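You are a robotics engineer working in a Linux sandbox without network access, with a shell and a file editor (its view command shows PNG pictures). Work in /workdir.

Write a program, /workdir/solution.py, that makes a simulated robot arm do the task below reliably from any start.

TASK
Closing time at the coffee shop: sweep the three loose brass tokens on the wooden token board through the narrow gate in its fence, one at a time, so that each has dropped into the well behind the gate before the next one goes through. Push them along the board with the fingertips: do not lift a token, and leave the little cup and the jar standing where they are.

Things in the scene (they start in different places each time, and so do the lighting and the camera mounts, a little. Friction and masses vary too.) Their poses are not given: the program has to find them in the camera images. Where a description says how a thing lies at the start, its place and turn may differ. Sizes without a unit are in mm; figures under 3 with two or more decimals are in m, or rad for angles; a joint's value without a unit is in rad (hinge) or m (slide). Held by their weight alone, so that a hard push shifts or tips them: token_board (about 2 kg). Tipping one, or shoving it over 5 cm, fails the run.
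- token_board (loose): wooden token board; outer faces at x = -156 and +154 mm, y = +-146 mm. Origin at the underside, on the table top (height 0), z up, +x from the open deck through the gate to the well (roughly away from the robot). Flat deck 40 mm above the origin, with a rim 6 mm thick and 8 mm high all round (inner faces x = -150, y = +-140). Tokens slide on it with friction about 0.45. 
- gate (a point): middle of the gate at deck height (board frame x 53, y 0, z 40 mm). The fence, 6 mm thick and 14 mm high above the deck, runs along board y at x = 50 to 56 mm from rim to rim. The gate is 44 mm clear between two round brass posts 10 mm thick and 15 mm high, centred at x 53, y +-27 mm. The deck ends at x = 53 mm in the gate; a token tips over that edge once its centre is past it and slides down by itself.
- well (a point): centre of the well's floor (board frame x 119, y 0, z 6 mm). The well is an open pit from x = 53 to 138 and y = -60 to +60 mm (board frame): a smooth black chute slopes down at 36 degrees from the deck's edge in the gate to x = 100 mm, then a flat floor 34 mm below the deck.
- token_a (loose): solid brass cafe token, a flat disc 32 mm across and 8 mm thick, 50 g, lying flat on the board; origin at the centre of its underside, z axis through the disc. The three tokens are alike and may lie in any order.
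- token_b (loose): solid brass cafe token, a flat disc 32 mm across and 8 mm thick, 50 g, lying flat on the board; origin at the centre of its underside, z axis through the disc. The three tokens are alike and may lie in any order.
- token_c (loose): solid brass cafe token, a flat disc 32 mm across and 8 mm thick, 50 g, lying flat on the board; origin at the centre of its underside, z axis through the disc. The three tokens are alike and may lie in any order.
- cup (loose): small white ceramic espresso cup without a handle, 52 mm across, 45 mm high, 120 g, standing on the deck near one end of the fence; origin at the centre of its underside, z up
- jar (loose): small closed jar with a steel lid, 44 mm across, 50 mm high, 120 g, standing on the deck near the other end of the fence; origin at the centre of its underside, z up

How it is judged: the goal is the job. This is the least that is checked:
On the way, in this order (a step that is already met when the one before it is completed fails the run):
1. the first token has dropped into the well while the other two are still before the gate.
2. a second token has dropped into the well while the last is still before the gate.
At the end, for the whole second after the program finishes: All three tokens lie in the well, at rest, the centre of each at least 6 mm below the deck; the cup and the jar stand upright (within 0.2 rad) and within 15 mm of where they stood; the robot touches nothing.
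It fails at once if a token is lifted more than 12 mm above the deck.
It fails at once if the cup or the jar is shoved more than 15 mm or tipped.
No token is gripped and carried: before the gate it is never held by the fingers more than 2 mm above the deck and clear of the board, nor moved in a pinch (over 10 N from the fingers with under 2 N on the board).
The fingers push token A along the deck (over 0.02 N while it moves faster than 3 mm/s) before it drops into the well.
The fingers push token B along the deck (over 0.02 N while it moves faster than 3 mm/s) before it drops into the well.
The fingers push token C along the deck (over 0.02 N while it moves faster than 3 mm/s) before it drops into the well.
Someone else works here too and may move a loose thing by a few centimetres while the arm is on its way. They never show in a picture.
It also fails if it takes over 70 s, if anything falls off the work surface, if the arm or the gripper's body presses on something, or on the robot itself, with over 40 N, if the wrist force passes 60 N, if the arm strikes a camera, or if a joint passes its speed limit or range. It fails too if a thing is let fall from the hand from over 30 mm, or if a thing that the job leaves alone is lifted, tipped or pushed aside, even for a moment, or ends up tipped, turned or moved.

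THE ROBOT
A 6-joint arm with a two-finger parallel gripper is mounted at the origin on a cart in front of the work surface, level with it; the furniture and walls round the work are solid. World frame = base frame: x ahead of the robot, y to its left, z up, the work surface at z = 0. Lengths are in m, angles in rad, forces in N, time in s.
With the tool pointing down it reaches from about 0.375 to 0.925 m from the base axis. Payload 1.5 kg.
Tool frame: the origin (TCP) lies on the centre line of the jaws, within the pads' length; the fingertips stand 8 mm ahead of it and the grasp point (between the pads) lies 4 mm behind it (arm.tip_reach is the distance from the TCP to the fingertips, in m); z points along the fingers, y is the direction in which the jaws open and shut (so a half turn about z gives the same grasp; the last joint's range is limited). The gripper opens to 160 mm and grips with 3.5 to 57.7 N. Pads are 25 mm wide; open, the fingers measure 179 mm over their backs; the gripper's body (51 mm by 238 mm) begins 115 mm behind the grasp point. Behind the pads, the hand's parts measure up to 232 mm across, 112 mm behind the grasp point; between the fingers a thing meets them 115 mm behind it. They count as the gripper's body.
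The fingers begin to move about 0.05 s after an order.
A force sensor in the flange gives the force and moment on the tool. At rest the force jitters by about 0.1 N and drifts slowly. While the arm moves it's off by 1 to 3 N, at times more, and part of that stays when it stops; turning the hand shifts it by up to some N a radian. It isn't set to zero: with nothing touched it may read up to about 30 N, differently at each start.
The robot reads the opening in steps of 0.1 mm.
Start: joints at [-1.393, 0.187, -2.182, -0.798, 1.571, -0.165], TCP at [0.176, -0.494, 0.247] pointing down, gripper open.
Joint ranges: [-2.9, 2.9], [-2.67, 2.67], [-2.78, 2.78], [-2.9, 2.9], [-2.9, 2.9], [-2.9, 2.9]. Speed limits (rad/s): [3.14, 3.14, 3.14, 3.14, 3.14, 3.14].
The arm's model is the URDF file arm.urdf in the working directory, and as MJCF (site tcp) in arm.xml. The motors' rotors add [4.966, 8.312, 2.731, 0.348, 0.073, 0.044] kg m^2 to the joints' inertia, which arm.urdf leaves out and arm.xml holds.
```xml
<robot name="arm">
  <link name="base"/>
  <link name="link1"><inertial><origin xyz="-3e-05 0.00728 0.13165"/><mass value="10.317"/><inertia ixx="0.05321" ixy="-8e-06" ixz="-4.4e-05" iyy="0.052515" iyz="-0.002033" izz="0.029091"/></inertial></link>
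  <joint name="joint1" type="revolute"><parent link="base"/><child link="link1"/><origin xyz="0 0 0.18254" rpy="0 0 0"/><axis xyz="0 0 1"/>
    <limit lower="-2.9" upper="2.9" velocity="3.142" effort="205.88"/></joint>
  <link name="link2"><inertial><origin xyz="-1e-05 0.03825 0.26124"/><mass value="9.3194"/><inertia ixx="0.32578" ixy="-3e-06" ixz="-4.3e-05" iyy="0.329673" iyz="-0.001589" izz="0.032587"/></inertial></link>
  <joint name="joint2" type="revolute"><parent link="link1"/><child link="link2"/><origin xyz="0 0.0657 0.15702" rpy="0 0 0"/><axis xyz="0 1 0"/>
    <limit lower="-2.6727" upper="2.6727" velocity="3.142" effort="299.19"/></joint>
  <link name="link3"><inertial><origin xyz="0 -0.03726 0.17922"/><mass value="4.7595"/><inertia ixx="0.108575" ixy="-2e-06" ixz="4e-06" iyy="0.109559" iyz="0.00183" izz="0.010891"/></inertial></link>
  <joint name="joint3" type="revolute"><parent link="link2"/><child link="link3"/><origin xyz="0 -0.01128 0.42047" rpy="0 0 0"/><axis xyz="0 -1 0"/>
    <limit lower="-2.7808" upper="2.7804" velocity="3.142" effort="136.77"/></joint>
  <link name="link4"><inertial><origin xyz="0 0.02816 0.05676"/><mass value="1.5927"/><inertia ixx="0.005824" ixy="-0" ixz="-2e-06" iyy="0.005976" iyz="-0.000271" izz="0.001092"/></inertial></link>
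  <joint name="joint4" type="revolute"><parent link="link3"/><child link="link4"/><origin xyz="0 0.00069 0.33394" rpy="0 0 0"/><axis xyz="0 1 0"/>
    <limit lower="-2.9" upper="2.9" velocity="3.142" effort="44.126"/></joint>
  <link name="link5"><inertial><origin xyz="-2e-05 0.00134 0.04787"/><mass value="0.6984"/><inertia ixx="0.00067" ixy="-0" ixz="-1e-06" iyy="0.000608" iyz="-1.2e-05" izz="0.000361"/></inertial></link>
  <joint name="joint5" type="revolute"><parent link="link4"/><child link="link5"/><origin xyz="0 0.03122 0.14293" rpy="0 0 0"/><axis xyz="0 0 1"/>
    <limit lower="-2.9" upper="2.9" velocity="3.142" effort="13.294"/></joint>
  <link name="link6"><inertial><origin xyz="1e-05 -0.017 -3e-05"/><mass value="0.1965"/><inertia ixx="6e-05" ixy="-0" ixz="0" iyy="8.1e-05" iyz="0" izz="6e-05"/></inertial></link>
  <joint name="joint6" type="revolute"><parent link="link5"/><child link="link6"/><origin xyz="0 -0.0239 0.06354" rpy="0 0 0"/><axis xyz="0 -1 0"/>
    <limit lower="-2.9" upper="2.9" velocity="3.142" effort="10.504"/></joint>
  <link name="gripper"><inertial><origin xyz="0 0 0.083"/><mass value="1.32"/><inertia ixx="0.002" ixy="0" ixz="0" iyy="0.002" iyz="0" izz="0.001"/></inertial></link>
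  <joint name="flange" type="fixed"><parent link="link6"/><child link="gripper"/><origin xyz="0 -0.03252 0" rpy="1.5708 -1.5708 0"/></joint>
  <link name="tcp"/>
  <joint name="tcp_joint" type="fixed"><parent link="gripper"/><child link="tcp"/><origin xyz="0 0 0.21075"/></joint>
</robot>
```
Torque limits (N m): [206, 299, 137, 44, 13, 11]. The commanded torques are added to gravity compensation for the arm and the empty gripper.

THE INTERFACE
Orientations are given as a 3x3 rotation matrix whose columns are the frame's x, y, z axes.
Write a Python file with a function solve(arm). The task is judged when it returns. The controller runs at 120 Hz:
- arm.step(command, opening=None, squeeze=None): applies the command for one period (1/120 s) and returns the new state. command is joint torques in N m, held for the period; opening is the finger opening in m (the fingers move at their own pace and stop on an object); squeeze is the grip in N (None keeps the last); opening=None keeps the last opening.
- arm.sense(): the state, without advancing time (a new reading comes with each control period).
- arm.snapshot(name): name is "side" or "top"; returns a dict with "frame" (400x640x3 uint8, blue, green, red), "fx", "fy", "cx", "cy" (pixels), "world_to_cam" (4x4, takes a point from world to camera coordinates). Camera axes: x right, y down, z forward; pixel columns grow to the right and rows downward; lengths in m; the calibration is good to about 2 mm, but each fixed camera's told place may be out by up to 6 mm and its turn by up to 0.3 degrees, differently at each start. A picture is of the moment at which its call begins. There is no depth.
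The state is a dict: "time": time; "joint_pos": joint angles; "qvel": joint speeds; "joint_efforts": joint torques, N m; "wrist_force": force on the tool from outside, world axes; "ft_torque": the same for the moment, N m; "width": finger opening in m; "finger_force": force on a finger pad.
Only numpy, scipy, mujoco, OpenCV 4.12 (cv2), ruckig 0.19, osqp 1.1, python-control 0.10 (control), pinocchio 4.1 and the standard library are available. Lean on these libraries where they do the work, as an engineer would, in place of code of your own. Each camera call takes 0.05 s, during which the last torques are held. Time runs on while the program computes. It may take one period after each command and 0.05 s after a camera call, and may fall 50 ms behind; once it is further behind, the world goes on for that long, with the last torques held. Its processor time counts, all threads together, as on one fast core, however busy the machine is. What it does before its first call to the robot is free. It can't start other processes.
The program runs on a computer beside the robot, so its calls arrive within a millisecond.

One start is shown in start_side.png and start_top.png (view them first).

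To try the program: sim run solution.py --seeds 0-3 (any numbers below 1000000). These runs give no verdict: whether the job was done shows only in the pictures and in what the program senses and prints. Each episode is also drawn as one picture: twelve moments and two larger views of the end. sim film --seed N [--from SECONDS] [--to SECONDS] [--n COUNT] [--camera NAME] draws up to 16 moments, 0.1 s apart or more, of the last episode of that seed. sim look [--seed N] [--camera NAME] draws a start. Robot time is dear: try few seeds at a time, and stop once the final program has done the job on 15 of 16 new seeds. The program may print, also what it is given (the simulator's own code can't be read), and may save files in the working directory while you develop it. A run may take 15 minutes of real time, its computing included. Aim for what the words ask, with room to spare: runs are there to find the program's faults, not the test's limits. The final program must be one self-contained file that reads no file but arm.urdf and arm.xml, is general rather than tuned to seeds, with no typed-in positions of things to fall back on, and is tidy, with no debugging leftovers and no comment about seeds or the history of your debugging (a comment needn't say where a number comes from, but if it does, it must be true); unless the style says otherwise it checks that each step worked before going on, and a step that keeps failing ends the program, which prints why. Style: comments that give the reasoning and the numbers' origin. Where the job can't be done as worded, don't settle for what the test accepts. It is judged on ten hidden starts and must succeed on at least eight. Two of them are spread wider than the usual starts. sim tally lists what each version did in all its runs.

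View /workdir/start_side.png

View /workdir/start_top.png

```bash
cd /workdir; ls -la; cat arm.xml; sim --help; nproc
```

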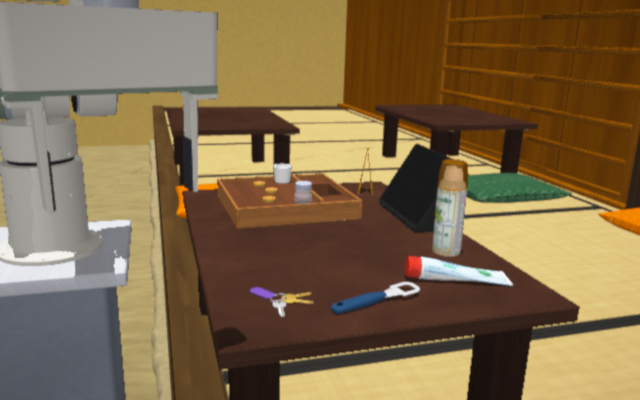

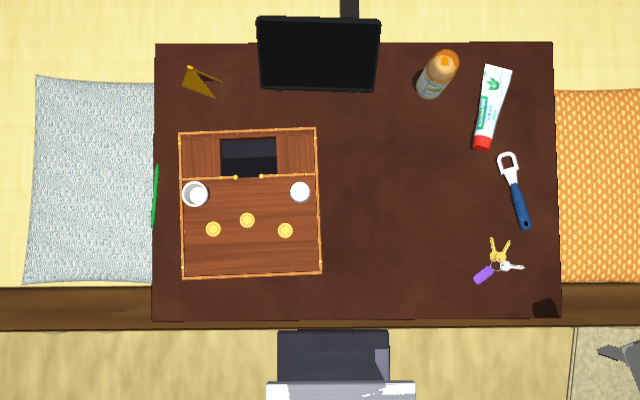

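```text
total 648
drwxr-xr-x  3 agent agent   4096 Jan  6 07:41 .
drwxr-xr-x 23 root  root    4096 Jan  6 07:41 ..
-rw-r--r--  1 agent agent   3054 Jan  1  1970 arm.urdf
-rw-r--r--  1 agent agent   2090 Jan  1  1970 arm.xml
drwxr-xr-x  2 agent agent   4096 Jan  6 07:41 pics
-rw-r--r--  1 agent agent 312978 Jan  1  1970 start_side.png
-rw-r--r--  1 agent agent 323898 Jan  1  1970 start_top.png
<mujoco model="arm">
  <compiler angle="radian" eulerseq="XYZ"/>
  <worldbody>
    <body name="link1" pos="0 0 0.18254" euler="0 0 0">
      <joint name="joint1" axis="0 0 1" range="-2.9 2.9" armature="4.97"/>
      <inertial pos="-3e-05 0.00728 0.13165" mass="10.317" fullinertia="0.05321 0.052515 0.029091 -8e-06 -4.4e-05 -0.002033"/>
      <body name="link2" pos="0 0.0657 0.15702" euler="0 0 0">
        <joint name="joint2" axis="0 1 0" range="-2.6727 2.6727" armature="8.31"/>
        <inertial pos="-1e-05 0.03825 0.26124" mass="9.3194" fullinertia="0.32578 0.329673 0.032587 -3e-06 -4.3e-05 -0.001589"/>
        <body name="link3" pos="0 -0.01128 0.42047" euler="0 0 0">
          <joint name="joint3" axis="0 -1 0" range="-2.7808 2.7804" armature="2.73"/>
          <inertial pos="0 -0.03726 0.17922" mass="4.7595" fullinertia="0.108575 0.109559 0.010891 -2e-06 4e-06 0.00183"/>
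          <body name="link4" pos="0 0.00069 0.33394" euler="0 0 0">
            <joint name="joint4" axis="0 1 0" range="-2.9 2.9" armature="0.348"/>
            <inertial pos="0 0.02816 0.05676" mass="1.5927" fullinertia="0.005824 0.005976 0.001092 -0 -2e-06 -0.000271"/>
            <body name="link5" pos="0 0.03122 0.14293" euler="0 0 0">
              <joint name="joint5" axis="0 0 1" range="-2.9 2.9" armature="0.0732"/>
              <inertial pos="-2e-05 0.00134 0.04787" mass="0.6984" fullinertia="0.00067 0.000608 0.000361 -0 -1e-06 -1.2e-05"/>
              <body name="link6" pos="0 -0.0239 0.06354" euler="0 0 0">
                <joint name="joint6" axis="0 -1 0" range="-2.9 2.9" armature="0.0437"/>
                <inertial pos="1e-05 -0.017 -3e-05" mass="0.1965" fullinertia="6e-05 8.1e-05 6e-05 -0 0 0"/>
                <body name="gripper" pos="0 -0.03252 0" euler="1.5708 -1.5708 0">
                  <inertial pos="0 0 0.083" mass="1.32" diaginertia="0.002 0.002 0.001"/>
                  <site name="tcp" pos="0 0 0.21075"/>
                </body>
              </body>
            </body>
          </body>
        </body>
      </body>
    </body>
  </worldbody>
</mujoco>usage: sim [-h] {run,look,film,tally} ...

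positional arguments:
  {run,look,film,tally}

options:
  -h, --help            show this help message and exit
4
```

```bash
cd /workdir; for c in run look film tally; do sim $c --help; done; sim look --seed 1; ls pics
```

```text
usage: sim run [-h] [--seeds SEEDS] [--film] program

positional arguments:
  program

options:
  -h, --help     show this help message and exit
  --seeds SEEDS
  --film
usage: sim look [-h] [--seed SEED] [--camera CAMERA]

options:
  -h, --help       show this help message and exit
  --seed SEED
  --camera CAMERA
usage: sim film [-h] [--seed SEED] [--from START] [--to STOP] [--n N]
                [--camera CAMERA]

options:
  -h, --help       show this help message and exit
  --seed SEED
  --from START
  --to STOP
  --n N
  --camera CAMERA
usage: sim tally [-h] [program]

positional arguments:
  program

options:
  -h, --help  show this help message and exit
picture: /workdir/pics/look_1.png
look_1.png
```

View /workdir/pics/look_1.png

```bash
cd /workdir; for s in 2 3 4 5 6 7 8 9 10 11 12 13; do sim look --seed $s --camera top; done; python3 -c "
import cv2,glob
for f in glob.glob('pics/*'): print(f,cv2.imread(f).shape)"
```

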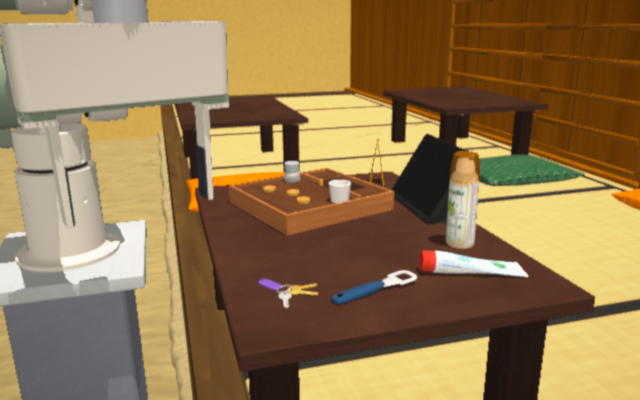

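```text
picture: /workdir/pics/look_2.png
picture: /workdir/pics/look_3.png
picture: /workdir/pics/look_4.png
picture: /workdir/pics/look_5.png
picture: /workdir/pics/look_6.png
picture: /workdir/pics/look_7.png
picture: /workdir/pics/look_8.png
picture: /workdir/pics/look_9.png
picture: /workdir/pics/look_10.png
picture: /workdir/pics/look_11.png
picture: /workdir/pics/look_12.png
picture: /workdir/pics/look_13.png
pics/look_12.png (400, 640, 3)
pics/look_5.png (400, 640, 3)
pics/look_10.png (400, 640, 3)
pics/look_8.png (400, 640, 3)
pics/look_9.png (400, 640, 3)
pics/look_4.png (400, 640, 3)
pics/look_3.png (400, 640, 3)
pics/look_6.png (400, 640, 3)
pics/look_7.png (400, 640, 3)
pics/look_13.png (400, 640, 3)
pics/look_11.png (400, 640, 3)
pics/look_1.png (400, 640, 3)
pics/look_2.png (400, 640, 3)
```

```bash
cd /workdir; python3 -c "
import cv2,numpy as np
im=[cv2.imread(f'pics/look_{s}.png') for s in range(2,14)]
cv2.imwrite('m.png',np.vstack([np.hstack(im[i*3:i*3+3]) for i in range(4)]))"
```

View /workdir/m.png

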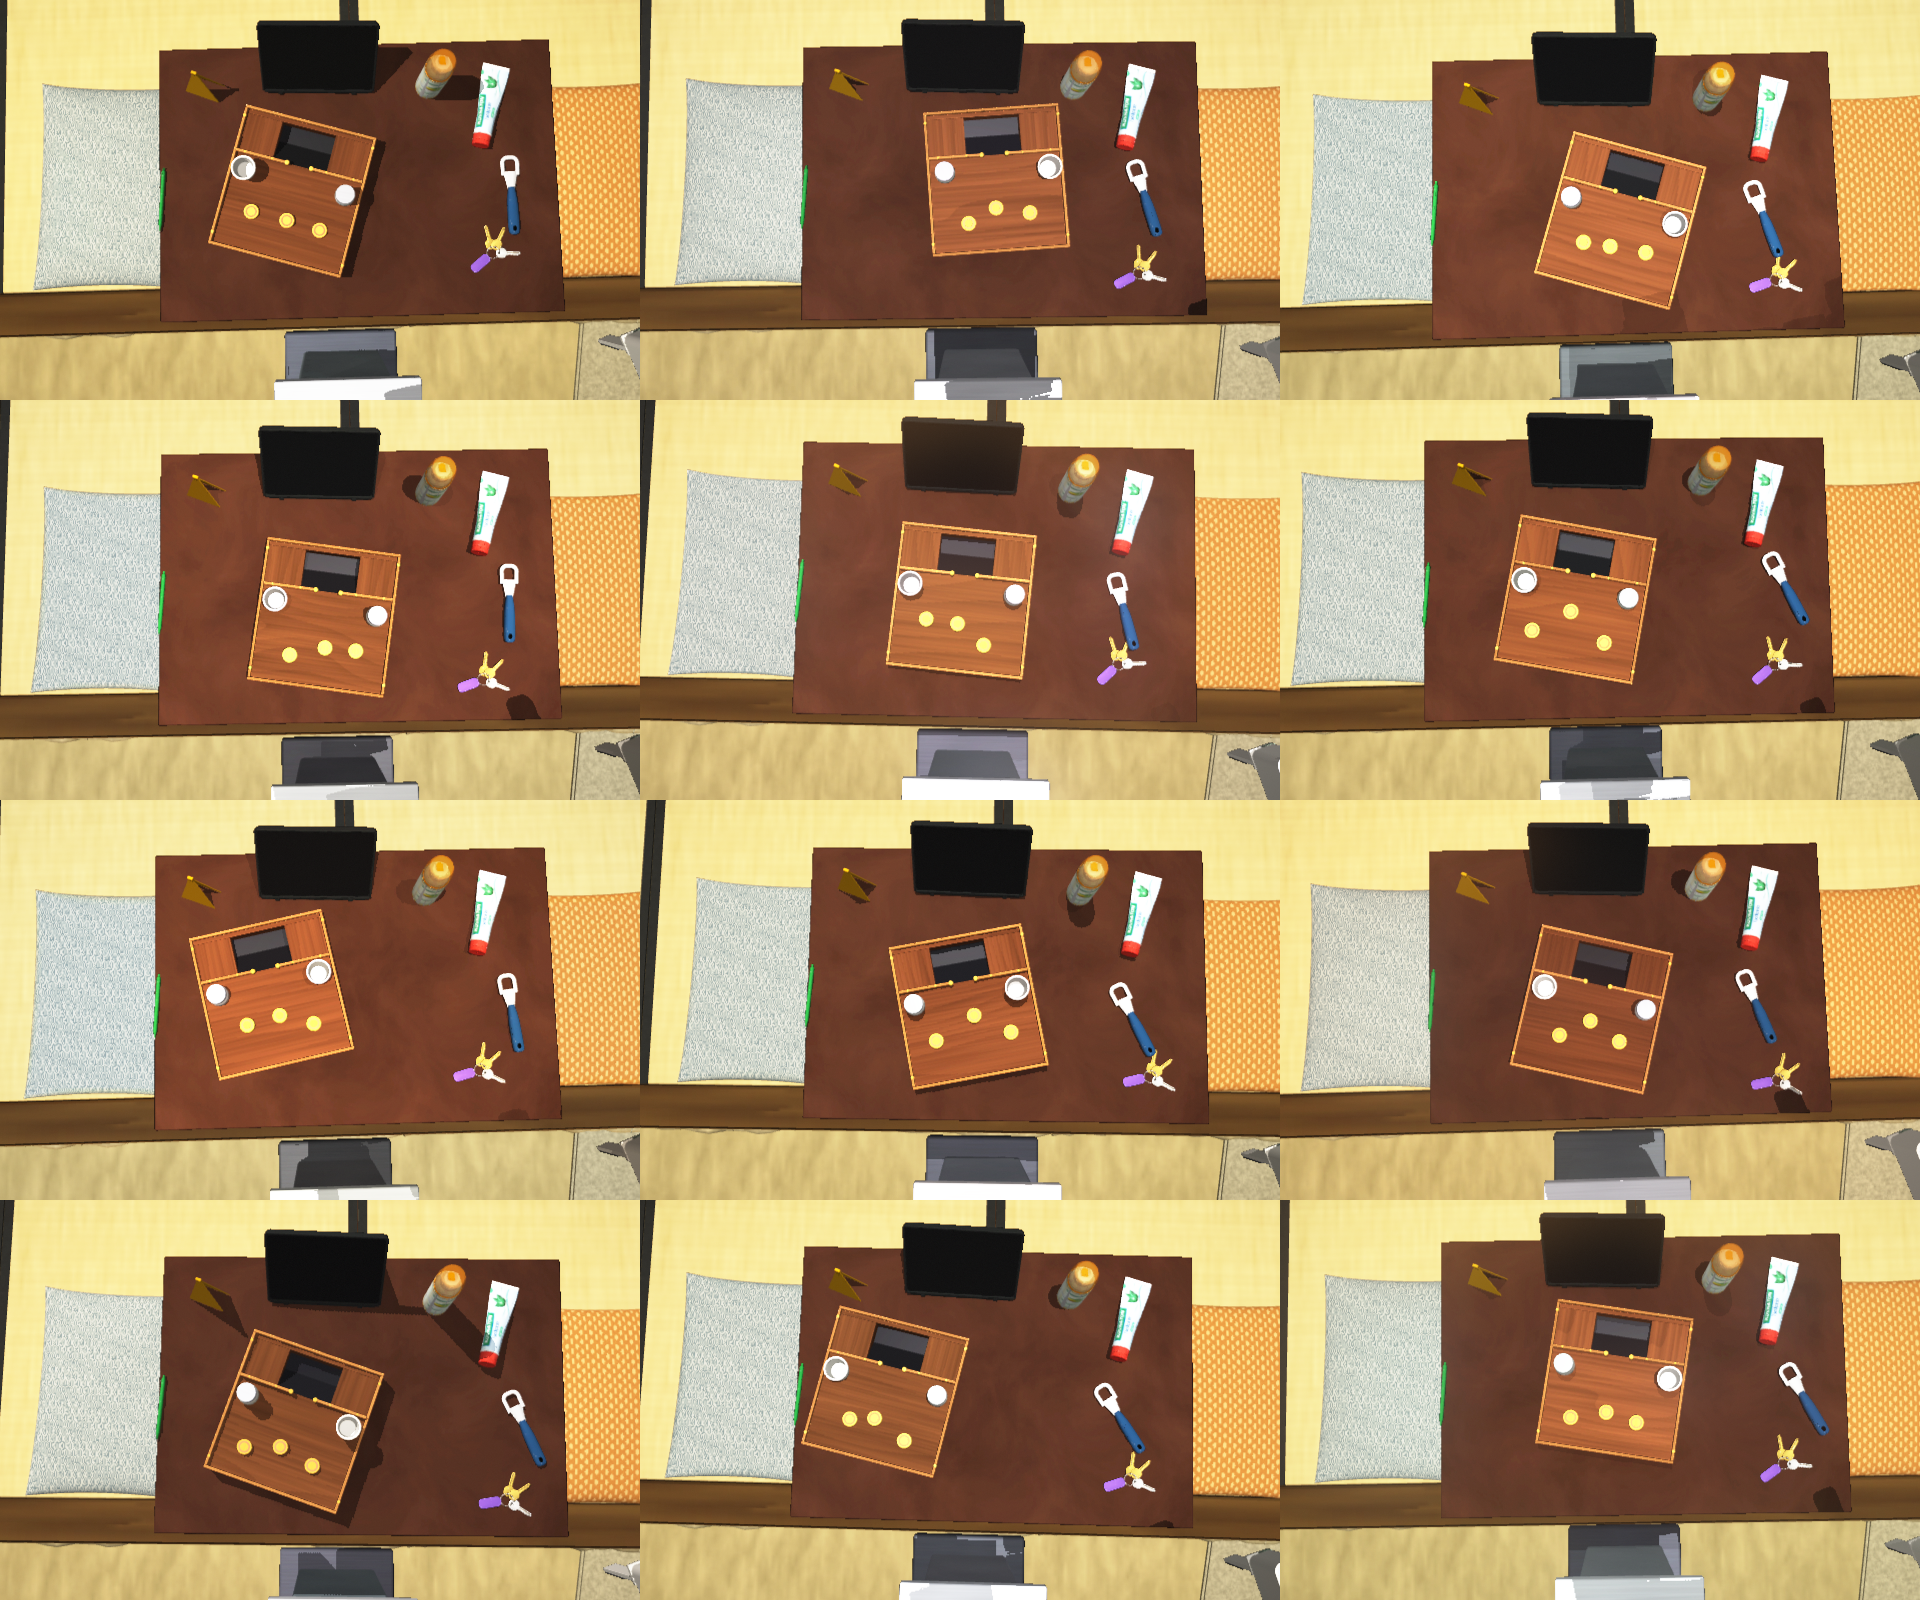

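```bash
cd /workdir; mkdir -p dev; cat > dev/probe.py <<'E'
import numpy as np, mujoco, pickle, time
from scipy.spatial.transform import Rotation as Rot
m=mujoco.MjModel.from_xml_path('arm.xml'); d=mujoco.MjData(m); m.opt.gravity[:]=0
def fk(q):
    d.qpos[:]=q; mujoco.mj_kinematics(m,d); mujoco.mj_comPos(m,d)
    J=np.zeros((6,6)); mujoco.mj_jacSite(m,d,J[:3],J[3:],0)
    return d.site_xpos[0].copy(), d.site_xmat[0].reshape(3,3).copy(), J
def ik(p,R,q):
    q=q.copy()
    for i in range(50):
        pp,RR,J=fk(q); e=np.r_[p-pp,Rot.from_matrix(R@RR.T).as_rotvec()]
        dq=np.linalg.solve(J,e); q+=dq*min(1,.3/max(abs(dq).max(),1e-9))
    return q
def solve(arm):
    s=arm.sense(); print(s, arm.tip_reach, [a for a in dir(arm) if a[0]!='_'])
    out={'snaps':[],'log':[]}
    def snap():
        out['snaps'].append((arm.sense(),arm.snapshot('top'),arm.snapshot('side')))
    snap()
    for k in (1,2): print({a:b for a,b in out['snaps'][0][k].items() if a!='frame'})
    q=np.array(s['joint_pos']); p0,R0,_=fk(q); print(p0,R0)
    I=np.zeros(6)
    def go(q0,q1,T,hold,op):
        nonlocal I
        for i in range(int((T+hold)*120)):
            u=min(1,i/120/T); a=10*u**3-15*u**4+6*u**5; v=(30*u**2-60*u**3+30*u**4)/T; ac=(60*u-180*u*u+120*u**3)/T/T
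            s=arm.sense(); qq=np.array(s['joint_pos']); qv=np.array(s['qvel'])
            qd=q0+a*(q1-q0); e=qd-qq; I+=e/120
            d.qpos[:]=qq; d.qvel[:]=qv; mujoco.mj_forward(m,d); M=np.zeros((6,6)); mujoco.mj_fullM(m,M,d.qM)
            w=25
            tau=M@(ac*(q1-q0)+w*w*e+1.8*w*(v*(q1-q0)-qv)+w**3*.15*I)+d.qfrc_bias
            arm.step(tau,opening=op)
            out['log'].append(np.r_[s['time'],qd,qq,qv,tau,s['wrist_force'],s['width'],s['joint_efforts']])
    Rd=lambda y: Rot.from_euler('z',y).as_matrix()@np.diag([-1,1,-1.])
    q1=ik(np.array([.42,-.1,.22]),Rd(0),np.array([-.3,.187,-2.18,-.8,1.57,-.3])); print(q1)
    go(q,q1,1.8,.5,.02); snap()
    q2=ik(np.array([.5,.05,.13]),Rd(0),q1); go(q1,q2,1.2,.5,.02); snap()
    q3=ik(np.array([.6,.05,.13]),Rd(0),q1); go(q2,q3,2,.5,.02); snap()
    pickle.dump(out,open('dev/probe.pkl','wb'))
E
sim run dev/probe.py --seeds 0
```

```text
seed 0: stopped at 0.10 s: the program stopped with an error, or used up its computing time (0.1 s)
  peaks (forces smoothed over 0.04 s; joint_speed as a share of its limit): {'wrist_N': 0.12, 'joint_speed': 0.0}
  printed:
    Traceback (most recent call last):
      File "/workdir/dev/probe.py", line 36, in solve
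        go(q,q1,1.8,.5,.02); snap()
        ~~^^^^^^^^^^^^^^^^^
      File "/workdir/dev/probe.py", line 29, in go
        d.qpos[:]=qq; d.qvel[:]=qv; mujoco.mj_forward(m,d); M=np.zeros((6,6)); mujoco.mj_fullM(m,M,d.qM)
                                                                               ~~~~~~~~~~~~~~~^^^^^^^^^^
    TypeError: mj_fullM(): incompatible function arguments. The following argument types are supported:
        1. (m: mujoco._structs.MjModel, d: mujoco._structs.MjData, dst: typing.Annotated[numpy.typing.NDArray[numpy.float64], "[m, n]", "flags.writeable", "flags.c_contiguous"]) -> None
    
    Invoked with: <mujoco._structs.MjModel object at 0x7f2600996fb0>, array([[0., 0., 0., 0., 0., 0.],
           [0., 0., 0., 0., 0., 0.],
           [0., 0., 0., 0., 0., 0.],
           [0., 0., 0., 0., 0., 0.],
           [0., 0., 0., 0., 0., 0.],
           [0., 0., 0., 0., 0., 0.]]), array([ 6.24901146e+00,  1.08320150e+01, -3.12112874e-01,  3.88972379e+00,
           -6.00715116e-01, -1.05194996e-01,  4.77895858e-01, -3.01289196e-01,
            2.60756026e-01,  1.74457438e-02,  1.01609038e-01,  1.61270969e-06,
           -4.83181042e-06,  5.81921488e-06,  9.81823597e-02,  4.47810002e-02,
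            2.60870252e-07, -1.04872451e-07,  4.29268923e-07,  1.36519297e-07,
           -1.07769116e-03])
    {'time': 0.0, 'joint_pos': array([-1.39320617,  0.19253106, -2.1899634 , -0.79138451,  1.570786  ,
           -0.16520207]), 'qvel': array([ 1.52245666e-03, -8.80195577e-04, -3.07376595e-03, -1.27560733e-03,
           -2.53398978e-03, -9.96077561e-05]), 'joint_efforts': array([ 2.40215189e-02, -3.20289510e+01,  2.01870921e+01, -5.36603918e+00,
           -3.62796744e-03,  1.17289238e-02]), 'wrist_force': array([  7.79053386,  14.7409109 , -24.67619389]), 'ft_torque': array([ 0.47144235, -0.03202063,  0.13059172]), 'finger_force': 0.0, 'width': 0.159959} 0.008 ['Unreachable', 'sense', 'snapshot', 'step', 'tip_reach']
    {'fx': 628.6065714607729, 'fy': 628.6065714607729, 'cx': 322.62955619644146, 'cy': 196.80040295969786, 'world_to_cam': array([[ 0.00267285, -0.99999498,  0.0017018 ,  0.05471892],
           [-0.99595325, -0.00281492, -0.08982872,  0.56605614],
           [ 0.08983306, -0.00145481, -0.99595577,  1.32067245],
           [ 0.        ,  0.        ,  0.        ,  1.        ]])}
    {'fx': 558.1542391164805, 'fy': 558.1542391164805, 'cx': 317.47183489301773, 'cy': 202.8687991549386, 'world_to_cam': array([[ 0.95730555, -0.28821459, -0.02232572, -0.51305568],
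           [-0.10087413, -0.26067913, -0.96014103,  0.11966601],
           [ 0.2709068 ,  0.92140043, -0.27862297,  1.15092274],
           [ 0.        ,  0.        ,  0.        ,  1.        ]])}
    [ 0.17529466 -0.48800278  0.23869316] [[ 0.33607876 -0.94182702 -0.00359503]
     [-0.94162071 -0.33608145  0.01999218]
     [-0.0200374  -0.0033338  -0.99979367]]
    [-0.43505868  0.05504515 -2.46879948 -0.95304676  1.57079966  2.7065303 ]
1 run
```

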